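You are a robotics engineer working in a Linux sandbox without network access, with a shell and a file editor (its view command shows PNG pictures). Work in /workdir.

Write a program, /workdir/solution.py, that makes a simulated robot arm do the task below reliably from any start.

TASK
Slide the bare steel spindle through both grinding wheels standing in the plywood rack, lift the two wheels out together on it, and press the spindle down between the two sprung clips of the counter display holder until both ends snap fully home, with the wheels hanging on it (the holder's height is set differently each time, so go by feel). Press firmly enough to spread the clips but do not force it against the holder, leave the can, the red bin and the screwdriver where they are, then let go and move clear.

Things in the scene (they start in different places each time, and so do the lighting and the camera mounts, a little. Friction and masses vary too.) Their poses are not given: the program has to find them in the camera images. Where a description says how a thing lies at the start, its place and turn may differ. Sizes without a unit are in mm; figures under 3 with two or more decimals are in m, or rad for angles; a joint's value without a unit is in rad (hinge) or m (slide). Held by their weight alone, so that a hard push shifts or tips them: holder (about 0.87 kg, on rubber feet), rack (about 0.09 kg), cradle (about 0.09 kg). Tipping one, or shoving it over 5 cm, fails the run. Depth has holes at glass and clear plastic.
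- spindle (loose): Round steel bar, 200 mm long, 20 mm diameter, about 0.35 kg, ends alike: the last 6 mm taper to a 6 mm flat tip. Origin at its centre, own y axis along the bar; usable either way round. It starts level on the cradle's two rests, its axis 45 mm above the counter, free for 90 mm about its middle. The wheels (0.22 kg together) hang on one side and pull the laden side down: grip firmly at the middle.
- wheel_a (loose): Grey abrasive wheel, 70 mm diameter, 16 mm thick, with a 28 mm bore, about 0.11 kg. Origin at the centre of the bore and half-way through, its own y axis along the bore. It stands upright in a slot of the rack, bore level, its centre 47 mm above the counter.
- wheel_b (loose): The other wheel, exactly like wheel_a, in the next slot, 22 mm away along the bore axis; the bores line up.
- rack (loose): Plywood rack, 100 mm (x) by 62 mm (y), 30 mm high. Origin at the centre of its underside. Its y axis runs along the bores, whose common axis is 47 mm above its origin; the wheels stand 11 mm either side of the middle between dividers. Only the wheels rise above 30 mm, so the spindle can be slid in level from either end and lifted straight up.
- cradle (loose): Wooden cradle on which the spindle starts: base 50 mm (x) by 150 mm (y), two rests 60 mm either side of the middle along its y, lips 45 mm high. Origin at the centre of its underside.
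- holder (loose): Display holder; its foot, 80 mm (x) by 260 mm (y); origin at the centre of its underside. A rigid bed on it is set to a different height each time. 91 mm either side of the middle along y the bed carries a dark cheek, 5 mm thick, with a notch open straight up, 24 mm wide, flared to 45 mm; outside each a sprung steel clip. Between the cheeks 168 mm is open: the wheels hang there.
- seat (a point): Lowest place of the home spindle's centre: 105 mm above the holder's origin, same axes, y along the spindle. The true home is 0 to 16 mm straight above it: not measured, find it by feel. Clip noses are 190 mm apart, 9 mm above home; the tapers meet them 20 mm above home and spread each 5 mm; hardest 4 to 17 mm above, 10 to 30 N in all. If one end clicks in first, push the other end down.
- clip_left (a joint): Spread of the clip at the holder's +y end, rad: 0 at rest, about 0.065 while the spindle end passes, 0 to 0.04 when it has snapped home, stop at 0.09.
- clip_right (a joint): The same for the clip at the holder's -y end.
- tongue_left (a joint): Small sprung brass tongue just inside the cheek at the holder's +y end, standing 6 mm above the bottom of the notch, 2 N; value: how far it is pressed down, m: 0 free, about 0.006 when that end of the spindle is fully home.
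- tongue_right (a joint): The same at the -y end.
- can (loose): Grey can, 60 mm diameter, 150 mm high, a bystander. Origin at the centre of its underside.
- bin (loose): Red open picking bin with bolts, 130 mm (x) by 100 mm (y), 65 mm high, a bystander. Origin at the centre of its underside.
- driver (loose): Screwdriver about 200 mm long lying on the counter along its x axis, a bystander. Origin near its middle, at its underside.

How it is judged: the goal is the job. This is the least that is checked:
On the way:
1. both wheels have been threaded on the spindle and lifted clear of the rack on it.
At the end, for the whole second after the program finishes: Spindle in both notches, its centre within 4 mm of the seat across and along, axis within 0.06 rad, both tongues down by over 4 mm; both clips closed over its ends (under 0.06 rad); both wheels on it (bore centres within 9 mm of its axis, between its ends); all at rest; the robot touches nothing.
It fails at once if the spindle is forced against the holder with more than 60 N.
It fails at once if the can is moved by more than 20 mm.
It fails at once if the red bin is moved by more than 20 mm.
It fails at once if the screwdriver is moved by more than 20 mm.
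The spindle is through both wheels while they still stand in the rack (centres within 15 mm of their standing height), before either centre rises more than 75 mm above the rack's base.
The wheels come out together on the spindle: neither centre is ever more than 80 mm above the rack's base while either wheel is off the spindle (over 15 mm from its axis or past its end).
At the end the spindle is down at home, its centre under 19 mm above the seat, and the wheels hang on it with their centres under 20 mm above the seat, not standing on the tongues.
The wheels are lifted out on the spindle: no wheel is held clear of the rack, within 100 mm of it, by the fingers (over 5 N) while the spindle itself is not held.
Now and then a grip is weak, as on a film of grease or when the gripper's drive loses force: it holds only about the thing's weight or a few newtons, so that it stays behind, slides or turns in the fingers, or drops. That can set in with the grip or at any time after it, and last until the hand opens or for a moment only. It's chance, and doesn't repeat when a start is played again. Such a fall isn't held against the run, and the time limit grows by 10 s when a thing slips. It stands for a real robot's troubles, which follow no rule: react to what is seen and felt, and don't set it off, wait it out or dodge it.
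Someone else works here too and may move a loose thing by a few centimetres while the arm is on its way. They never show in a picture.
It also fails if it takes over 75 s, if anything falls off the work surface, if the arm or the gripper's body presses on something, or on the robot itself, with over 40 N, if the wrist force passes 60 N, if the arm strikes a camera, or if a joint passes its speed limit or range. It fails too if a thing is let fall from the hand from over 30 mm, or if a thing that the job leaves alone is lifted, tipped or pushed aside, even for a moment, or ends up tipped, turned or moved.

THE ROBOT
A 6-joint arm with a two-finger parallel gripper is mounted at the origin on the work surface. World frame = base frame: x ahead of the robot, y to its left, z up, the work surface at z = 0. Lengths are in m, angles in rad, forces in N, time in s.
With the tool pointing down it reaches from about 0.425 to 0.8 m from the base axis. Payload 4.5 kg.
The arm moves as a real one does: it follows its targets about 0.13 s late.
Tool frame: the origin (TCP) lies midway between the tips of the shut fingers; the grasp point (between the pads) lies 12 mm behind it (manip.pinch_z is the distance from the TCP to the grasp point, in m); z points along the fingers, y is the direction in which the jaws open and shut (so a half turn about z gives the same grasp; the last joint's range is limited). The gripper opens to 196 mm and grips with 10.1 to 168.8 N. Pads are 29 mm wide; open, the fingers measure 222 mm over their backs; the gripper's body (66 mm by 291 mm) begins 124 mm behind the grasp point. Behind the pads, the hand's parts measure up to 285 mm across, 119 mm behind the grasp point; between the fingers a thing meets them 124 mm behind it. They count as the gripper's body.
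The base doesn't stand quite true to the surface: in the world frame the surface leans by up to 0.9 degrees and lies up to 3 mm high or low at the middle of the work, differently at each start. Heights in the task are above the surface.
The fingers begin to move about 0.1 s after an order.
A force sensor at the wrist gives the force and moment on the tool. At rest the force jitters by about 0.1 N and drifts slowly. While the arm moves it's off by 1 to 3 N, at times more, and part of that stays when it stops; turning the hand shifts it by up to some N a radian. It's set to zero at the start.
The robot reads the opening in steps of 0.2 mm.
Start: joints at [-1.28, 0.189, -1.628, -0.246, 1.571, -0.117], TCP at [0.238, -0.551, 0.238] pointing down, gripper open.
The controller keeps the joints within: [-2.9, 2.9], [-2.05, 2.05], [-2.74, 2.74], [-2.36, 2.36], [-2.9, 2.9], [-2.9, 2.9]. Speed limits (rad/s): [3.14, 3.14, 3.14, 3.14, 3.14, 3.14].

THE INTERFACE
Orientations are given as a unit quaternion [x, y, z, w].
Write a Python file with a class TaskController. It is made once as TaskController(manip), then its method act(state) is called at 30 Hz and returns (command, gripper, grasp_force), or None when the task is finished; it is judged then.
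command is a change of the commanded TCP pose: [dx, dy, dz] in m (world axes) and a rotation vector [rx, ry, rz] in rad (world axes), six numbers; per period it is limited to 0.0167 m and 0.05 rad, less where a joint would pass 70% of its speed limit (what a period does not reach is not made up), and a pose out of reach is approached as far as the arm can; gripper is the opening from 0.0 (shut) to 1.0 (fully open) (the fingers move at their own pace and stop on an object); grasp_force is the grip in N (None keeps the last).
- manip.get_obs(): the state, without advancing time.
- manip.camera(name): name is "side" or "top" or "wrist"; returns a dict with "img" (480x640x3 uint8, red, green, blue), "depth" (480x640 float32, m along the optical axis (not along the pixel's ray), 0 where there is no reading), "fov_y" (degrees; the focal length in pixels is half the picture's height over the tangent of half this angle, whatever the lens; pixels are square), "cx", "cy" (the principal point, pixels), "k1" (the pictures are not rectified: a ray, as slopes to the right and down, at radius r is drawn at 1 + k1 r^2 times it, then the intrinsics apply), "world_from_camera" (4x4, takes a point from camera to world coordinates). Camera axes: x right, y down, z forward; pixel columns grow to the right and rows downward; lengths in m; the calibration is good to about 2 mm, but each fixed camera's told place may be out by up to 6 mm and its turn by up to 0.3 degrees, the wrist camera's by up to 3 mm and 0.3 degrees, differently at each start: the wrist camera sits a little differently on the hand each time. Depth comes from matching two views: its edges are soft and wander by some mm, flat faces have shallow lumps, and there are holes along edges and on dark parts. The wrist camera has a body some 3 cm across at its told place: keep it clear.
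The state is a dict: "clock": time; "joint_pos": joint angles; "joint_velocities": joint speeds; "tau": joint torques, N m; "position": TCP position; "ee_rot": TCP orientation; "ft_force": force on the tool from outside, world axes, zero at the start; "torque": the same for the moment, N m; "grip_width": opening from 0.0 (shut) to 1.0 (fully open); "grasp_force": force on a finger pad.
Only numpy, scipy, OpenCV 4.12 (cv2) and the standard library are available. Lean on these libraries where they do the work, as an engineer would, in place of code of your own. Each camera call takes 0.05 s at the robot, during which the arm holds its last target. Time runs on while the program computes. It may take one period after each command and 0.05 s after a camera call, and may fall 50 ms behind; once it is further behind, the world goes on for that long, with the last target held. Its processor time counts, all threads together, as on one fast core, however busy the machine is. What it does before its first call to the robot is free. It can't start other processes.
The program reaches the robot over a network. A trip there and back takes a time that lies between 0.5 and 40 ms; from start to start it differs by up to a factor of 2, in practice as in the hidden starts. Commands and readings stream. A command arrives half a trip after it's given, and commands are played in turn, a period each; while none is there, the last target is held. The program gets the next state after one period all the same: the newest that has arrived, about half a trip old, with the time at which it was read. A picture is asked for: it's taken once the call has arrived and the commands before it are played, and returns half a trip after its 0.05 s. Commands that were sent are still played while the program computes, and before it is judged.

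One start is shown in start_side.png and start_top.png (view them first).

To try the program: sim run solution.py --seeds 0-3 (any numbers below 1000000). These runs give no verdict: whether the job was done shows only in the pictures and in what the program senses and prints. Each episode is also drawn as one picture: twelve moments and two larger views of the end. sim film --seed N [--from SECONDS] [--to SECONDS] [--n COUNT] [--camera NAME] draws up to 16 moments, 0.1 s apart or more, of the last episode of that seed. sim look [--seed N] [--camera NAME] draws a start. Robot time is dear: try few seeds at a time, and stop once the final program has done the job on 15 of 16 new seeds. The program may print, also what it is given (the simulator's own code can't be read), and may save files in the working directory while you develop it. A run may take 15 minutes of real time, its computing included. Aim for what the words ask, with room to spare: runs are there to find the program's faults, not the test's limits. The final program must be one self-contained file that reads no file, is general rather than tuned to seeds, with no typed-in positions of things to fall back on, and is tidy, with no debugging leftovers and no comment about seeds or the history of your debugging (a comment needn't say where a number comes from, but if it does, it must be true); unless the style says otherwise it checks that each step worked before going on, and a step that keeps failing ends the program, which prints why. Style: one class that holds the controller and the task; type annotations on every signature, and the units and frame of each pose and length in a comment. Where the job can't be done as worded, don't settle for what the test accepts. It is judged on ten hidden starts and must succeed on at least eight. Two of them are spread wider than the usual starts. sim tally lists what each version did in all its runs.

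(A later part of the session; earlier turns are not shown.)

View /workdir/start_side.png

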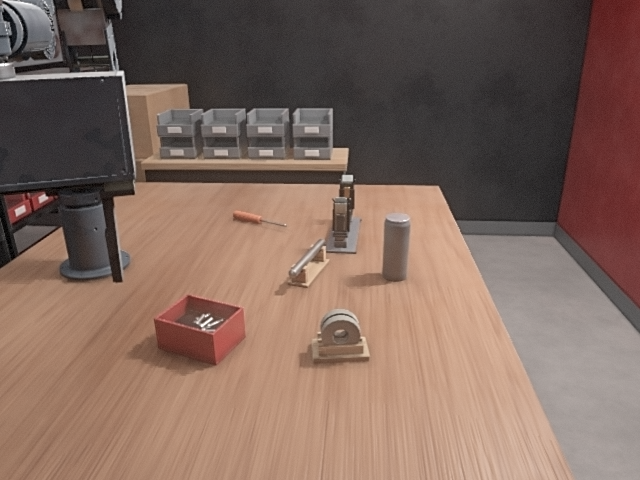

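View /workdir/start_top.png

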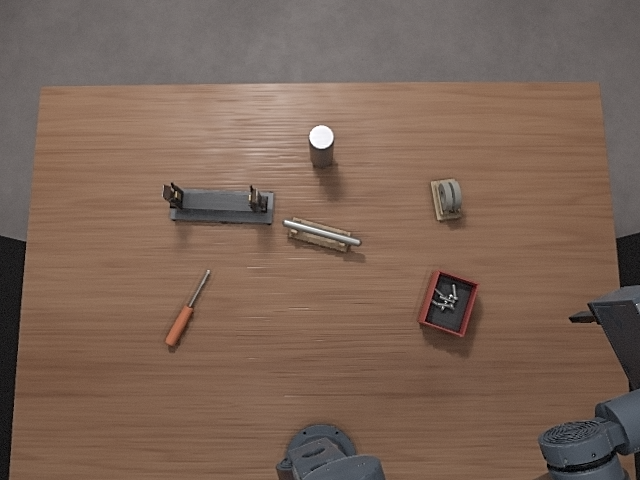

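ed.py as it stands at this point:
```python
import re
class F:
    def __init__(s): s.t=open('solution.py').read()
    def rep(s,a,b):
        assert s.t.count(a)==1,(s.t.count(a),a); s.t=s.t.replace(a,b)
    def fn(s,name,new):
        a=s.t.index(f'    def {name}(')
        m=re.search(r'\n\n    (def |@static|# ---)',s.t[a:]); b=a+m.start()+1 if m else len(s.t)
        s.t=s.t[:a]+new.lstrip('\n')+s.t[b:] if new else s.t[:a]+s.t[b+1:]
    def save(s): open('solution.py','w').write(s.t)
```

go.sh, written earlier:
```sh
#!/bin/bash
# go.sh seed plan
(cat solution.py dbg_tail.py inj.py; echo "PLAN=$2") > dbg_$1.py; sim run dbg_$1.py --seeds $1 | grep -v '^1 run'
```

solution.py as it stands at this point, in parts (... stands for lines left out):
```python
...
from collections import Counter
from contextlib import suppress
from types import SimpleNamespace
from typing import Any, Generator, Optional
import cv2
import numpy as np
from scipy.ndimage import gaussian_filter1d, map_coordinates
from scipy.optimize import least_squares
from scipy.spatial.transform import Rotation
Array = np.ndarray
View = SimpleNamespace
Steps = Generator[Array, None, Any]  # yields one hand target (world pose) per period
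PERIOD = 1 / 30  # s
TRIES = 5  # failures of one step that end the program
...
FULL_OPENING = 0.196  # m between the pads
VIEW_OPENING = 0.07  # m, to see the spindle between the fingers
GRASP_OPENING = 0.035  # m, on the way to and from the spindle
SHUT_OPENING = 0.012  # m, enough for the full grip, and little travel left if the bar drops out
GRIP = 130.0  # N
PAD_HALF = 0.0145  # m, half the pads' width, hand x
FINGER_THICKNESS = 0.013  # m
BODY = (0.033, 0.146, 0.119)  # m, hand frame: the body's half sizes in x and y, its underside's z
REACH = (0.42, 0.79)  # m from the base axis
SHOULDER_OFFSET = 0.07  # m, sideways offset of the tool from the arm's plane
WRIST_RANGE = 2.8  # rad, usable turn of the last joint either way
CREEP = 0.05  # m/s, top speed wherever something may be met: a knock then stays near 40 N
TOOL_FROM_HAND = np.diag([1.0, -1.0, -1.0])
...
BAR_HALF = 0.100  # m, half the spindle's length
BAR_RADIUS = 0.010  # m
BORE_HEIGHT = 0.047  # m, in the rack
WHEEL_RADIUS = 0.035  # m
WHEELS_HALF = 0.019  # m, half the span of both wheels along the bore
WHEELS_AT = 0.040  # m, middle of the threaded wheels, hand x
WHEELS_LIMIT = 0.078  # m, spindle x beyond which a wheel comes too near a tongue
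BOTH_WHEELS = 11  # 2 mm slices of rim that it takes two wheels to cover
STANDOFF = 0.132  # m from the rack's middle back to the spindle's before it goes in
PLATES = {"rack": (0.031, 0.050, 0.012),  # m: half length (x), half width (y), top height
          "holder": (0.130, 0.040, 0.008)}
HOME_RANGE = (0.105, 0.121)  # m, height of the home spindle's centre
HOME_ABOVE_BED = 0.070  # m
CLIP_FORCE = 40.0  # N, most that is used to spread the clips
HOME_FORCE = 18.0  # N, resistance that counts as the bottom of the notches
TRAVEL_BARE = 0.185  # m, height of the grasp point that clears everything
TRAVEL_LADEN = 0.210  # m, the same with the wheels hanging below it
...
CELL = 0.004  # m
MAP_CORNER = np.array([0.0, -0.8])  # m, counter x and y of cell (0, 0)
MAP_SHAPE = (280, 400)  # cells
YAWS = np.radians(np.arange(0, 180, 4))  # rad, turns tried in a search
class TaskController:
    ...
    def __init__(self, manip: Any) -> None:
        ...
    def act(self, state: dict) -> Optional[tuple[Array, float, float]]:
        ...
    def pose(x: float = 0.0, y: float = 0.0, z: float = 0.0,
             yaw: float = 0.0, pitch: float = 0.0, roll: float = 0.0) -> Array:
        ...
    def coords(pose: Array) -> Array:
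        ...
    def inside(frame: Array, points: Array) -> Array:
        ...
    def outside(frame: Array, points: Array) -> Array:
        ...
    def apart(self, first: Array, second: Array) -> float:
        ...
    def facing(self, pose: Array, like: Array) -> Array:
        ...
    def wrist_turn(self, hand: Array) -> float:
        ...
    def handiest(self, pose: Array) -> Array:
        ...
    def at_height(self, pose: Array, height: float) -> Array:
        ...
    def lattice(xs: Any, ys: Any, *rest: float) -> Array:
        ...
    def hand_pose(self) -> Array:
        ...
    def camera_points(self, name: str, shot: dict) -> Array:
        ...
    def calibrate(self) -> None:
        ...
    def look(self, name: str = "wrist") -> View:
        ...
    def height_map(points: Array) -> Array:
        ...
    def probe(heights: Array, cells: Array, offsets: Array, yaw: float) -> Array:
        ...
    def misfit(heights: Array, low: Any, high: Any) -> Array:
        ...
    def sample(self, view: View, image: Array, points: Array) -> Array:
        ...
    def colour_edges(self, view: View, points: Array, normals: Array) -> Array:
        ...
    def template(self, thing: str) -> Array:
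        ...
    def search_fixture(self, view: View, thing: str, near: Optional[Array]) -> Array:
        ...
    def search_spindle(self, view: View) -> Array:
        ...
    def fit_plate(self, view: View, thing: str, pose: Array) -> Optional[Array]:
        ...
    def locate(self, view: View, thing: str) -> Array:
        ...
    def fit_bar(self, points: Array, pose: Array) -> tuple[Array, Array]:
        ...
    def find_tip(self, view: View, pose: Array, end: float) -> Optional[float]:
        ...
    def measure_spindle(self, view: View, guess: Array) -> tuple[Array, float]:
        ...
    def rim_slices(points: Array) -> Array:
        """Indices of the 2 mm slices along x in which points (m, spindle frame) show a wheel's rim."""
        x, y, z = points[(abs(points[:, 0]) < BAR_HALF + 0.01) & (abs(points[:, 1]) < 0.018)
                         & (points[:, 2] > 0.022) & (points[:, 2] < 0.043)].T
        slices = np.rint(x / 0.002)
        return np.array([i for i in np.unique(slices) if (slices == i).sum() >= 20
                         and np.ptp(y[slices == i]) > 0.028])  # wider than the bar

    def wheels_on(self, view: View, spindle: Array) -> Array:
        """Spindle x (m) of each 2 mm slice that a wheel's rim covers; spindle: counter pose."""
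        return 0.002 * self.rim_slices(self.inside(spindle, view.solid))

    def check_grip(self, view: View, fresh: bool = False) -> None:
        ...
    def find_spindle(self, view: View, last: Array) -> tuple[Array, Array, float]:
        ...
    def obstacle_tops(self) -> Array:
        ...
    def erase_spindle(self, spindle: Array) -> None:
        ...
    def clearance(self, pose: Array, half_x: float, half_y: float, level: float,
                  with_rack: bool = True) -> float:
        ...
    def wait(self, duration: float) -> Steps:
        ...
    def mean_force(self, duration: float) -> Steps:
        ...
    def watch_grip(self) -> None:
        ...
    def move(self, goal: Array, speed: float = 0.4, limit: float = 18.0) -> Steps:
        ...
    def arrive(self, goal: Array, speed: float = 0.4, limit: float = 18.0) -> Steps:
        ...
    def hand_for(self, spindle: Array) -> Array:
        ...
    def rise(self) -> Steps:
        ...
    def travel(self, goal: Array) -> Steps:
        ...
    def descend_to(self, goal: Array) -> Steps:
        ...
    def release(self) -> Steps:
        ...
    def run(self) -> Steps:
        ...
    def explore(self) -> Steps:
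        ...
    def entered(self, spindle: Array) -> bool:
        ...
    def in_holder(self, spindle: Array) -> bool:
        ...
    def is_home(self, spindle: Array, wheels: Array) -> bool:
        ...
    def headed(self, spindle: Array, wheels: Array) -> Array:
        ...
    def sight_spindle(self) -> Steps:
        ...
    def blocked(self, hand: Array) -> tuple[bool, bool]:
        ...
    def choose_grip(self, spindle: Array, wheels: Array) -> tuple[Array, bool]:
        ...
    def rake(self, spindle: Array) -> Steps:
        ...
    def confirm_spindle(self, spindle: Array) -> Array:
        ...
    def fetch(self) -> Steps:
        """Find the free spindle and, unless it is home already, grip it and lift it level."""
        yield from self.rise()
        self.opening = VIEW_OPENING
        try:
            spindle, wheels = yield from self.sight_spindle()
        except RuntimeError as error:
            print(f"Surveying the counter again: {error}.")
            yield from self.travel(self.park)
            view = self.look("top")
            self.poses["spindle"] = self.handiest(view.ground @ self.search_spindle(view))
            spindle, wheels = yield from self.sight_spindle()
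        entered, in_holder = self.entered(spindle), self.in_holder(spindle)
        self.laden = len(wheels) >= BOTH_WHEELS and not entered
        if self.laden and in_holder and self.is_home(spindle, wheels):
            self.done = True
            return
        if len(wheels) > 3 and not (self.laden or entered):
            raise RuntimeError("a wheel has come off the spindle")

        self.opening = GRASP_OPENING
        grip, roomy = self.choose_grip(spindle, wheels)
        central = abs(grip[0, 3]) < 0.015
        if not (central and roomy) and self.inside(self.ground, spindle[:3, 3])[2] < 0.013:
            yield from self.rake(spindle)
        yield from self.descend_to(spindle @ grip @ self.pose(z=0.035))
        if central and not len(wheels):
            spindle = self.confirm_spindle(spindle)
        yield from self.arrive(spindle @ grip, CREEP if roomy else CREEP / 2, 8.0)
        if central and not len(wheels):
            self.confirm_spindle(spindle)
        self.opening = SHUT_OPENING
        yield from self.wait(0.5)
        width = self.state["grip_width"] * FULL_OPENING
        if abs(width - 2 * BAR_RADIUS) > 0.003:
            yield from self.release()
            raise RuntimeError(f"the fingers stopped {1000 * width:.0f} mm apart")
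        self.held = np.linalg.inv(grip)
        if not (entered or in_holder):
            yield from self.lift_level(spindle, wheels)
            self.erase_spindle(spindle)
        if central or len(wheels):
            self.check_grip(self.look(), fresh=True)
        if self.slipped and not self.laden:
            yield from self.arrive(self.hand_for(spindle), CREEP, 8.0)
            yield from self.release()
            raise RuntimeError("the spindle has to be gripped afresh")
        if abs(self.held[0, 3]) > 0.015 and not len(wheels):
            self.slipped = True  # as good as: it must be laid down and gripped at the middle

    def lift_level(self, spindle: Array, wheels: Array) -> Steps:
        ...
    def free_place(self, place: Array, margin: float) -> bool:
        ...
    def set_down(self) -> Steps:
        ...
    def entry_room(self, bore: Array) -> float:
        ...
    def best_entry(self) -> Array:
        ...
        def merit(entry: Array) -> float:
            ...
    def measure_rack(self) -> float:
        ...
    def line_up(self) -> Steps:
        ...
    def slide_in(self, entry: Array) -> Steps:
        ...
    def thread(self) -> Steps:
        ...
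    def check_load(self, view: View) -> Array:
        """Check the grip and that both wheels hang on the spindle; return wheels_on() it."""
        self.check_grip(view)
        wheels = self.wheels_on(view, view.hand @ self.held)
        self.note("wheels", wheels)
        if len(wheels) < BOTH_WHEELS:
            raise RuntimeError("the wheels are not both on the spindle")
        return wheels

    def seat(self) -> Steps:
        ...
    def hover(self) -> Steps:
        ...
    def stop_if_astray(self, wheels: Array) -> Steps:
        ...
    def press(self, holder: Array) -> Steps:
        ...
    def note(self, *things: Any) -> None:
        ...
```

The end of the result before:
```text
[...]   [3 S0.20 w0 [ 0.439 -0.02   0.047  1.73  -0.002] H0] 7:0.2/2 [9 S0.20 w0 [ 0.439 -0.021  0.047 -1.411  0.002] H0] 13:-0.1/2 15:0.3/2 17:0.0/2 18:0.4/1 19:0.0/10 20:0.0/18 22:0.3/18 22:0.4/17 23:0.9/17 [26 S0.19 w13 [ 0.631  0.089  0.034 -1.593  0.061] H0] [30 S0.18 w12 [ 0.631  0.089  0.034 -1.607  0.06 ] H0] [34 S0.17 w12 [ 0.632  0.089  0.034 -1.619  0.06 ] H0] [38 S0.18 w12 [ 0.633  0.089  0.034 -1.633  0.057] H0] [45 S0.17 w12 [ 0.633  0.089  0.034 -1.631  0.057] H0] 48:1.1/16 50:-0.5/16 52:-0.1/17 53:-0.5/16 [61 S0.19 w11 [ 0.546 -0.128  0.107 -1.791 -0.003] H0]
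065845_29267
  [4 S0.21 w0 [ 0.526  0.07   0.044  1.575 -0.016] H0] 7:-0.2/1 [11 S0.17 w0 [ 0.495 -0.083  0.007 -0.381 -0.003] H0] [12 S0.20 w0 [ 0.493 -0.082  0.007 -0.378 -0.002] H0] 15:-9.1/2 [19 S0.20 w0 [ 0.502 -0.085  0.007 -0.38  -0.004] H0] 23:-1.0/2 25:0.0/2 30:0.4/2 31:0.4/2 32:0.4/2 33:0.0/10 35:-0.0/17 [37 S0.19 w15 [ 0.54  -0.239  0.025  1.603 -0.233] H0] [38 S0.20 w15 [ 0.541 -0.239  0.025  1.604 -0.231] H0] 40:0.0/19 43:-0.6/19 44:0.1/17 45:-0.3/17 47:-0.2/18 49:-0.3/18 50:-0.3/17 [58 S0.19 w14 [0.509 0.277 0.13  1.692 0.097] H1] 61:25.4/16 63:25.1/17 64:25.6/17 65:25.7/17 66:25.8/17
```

```bash
cd /workdir; python3 - <<'E'
from ed import F
f=F()
f.rep("\nBOTH_WHEELS = 11  # 2 mm slices of rim that it takes two wheels to cover","")
f.rep(".sum() >= 20\n",".sum() >= 12\n")
f.rep('''        return 0.002 * self.rim_slices(self.inside(spindle, view.solid))
''','''        ahead = self.inside(view.hand, view.solid)[:, [0, 2]]
        points = view.solid[(ahead[:, 0] > PAD_HALF + 0.004) | (ahead[:, 1] < -0.02)]  # not fingers
        return 0.002 * self.rim_slices(self.inside(spindle, points))

    @staticmethod
    def both(wheels: Array) -> bool:
        """Whether slices as from wheels_on() are more than one wheel could cover."""
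        return len(wheels) >= 9 and np.ptp(wheels) > 0.025
''')
f.rep("len(wheels) >= BOTH_WHEELS and","self.both(wheels) and")
f.rep("if len(wheels) < BOTH_WHEELS:","if not self.both(wheels):")
f.save()
E
./go.sh 20 "[('line_up',1.2,'drop',0.3)]" > o1 & ./go.sh 24 "[('press',0.3,19.9,9)]" >o2 & ./go.sh 25 "[('hover',1.2,19.85,0.25)]" >o3 &  ./go.sh 27 "[('line_up',1.5,19.85,0.1)]" >o4; wait; cat o1 o2 o3 o4
```

```text
seed 20: ran (48.63 s, 1.75 s of it while the program computed)
  peaks (forces smoothed over 0.04 s; joint_speed as a share of its limit): {'wrist_N': 16.53, 'joint_speed': 0.4}; upsets: ['holder was moved 26 mm at 35.3 s']
  printed:
    PLAN [('line_up', 1.2, 'drop', 0.3)]
    INJECT drop 8.82
    9.4 s, thread: the spindle has left the fingers.
    15.9 s, fetch: the spindle had to be rolled clear first.
    Done: the spindle is home with both wheels on it.
    log 070451_4718
seed 20 drawn, picture: /workdir/pics/film_25_20.png
seed 24: ran (45.01 s, 1.34 s of it while the program computed)
  peaks (forces smoothed over 0.04 s; joint_speed as a share of its limit): {'wrist_N': 7.91, 'joint_speed': 0.48}; upsets: ['holder was moved 35 mm at 3.3 s']
  printed:
    PLAN [('press', 0.3, 19.9, 9)]
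    The grip is weak: 56 N on a pad, and the spindle has moved 1 mm in the fingers.
    9.7 s, fetch: the spindle has to be gripped afresh.
    INJECT 19.9 36.84
    41.7 s, seat: the spindle slides in the fingers instead of going home.
    Done: the spindle is home with both wheels on it.
    log 070451_4714
seed 24 drawn, picture: /workdir/pics/film_24_24.png
seed 25: ran (42.16 s, 1.23 s of it while the program computed)
  peaks (forces smoothed over 0.04 s; joint_speed as a share of its limit): {'wrist_N': 19.35, 'joint_speed': 0.33}
  printed:
    PLAN [('hover', 1.2, 19.85, 0.25)]
    INJECT 19.85 19.62
    20.1 s, seat: the spindle has left the fingers.
    Done: the spindle is home with both wheels on it.
    log 070451_4721
seed 25 drawn, picture: /workdir/pics/film_26_25.png
seed 27: ran (32.12 s, 1.11 s of it while the program computed)
  peaks (forces smoothed over 0.04 s; joint_speed as a share of its limit): {'wrist_N': 16.17, 'joint_speed': 0.34}; upsets: ['holder was moved 32 mm at 19.0 s']
  printed:
    PLAN [('line_up', 1.5, 19.85, 0.1)]
    INJECT 19.85 8.44
    Done: the spindle is home with both wheels on it.
    log 070451_4725
seed 27 drawn, picture: /workdir/pics/film_27_27.png
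```

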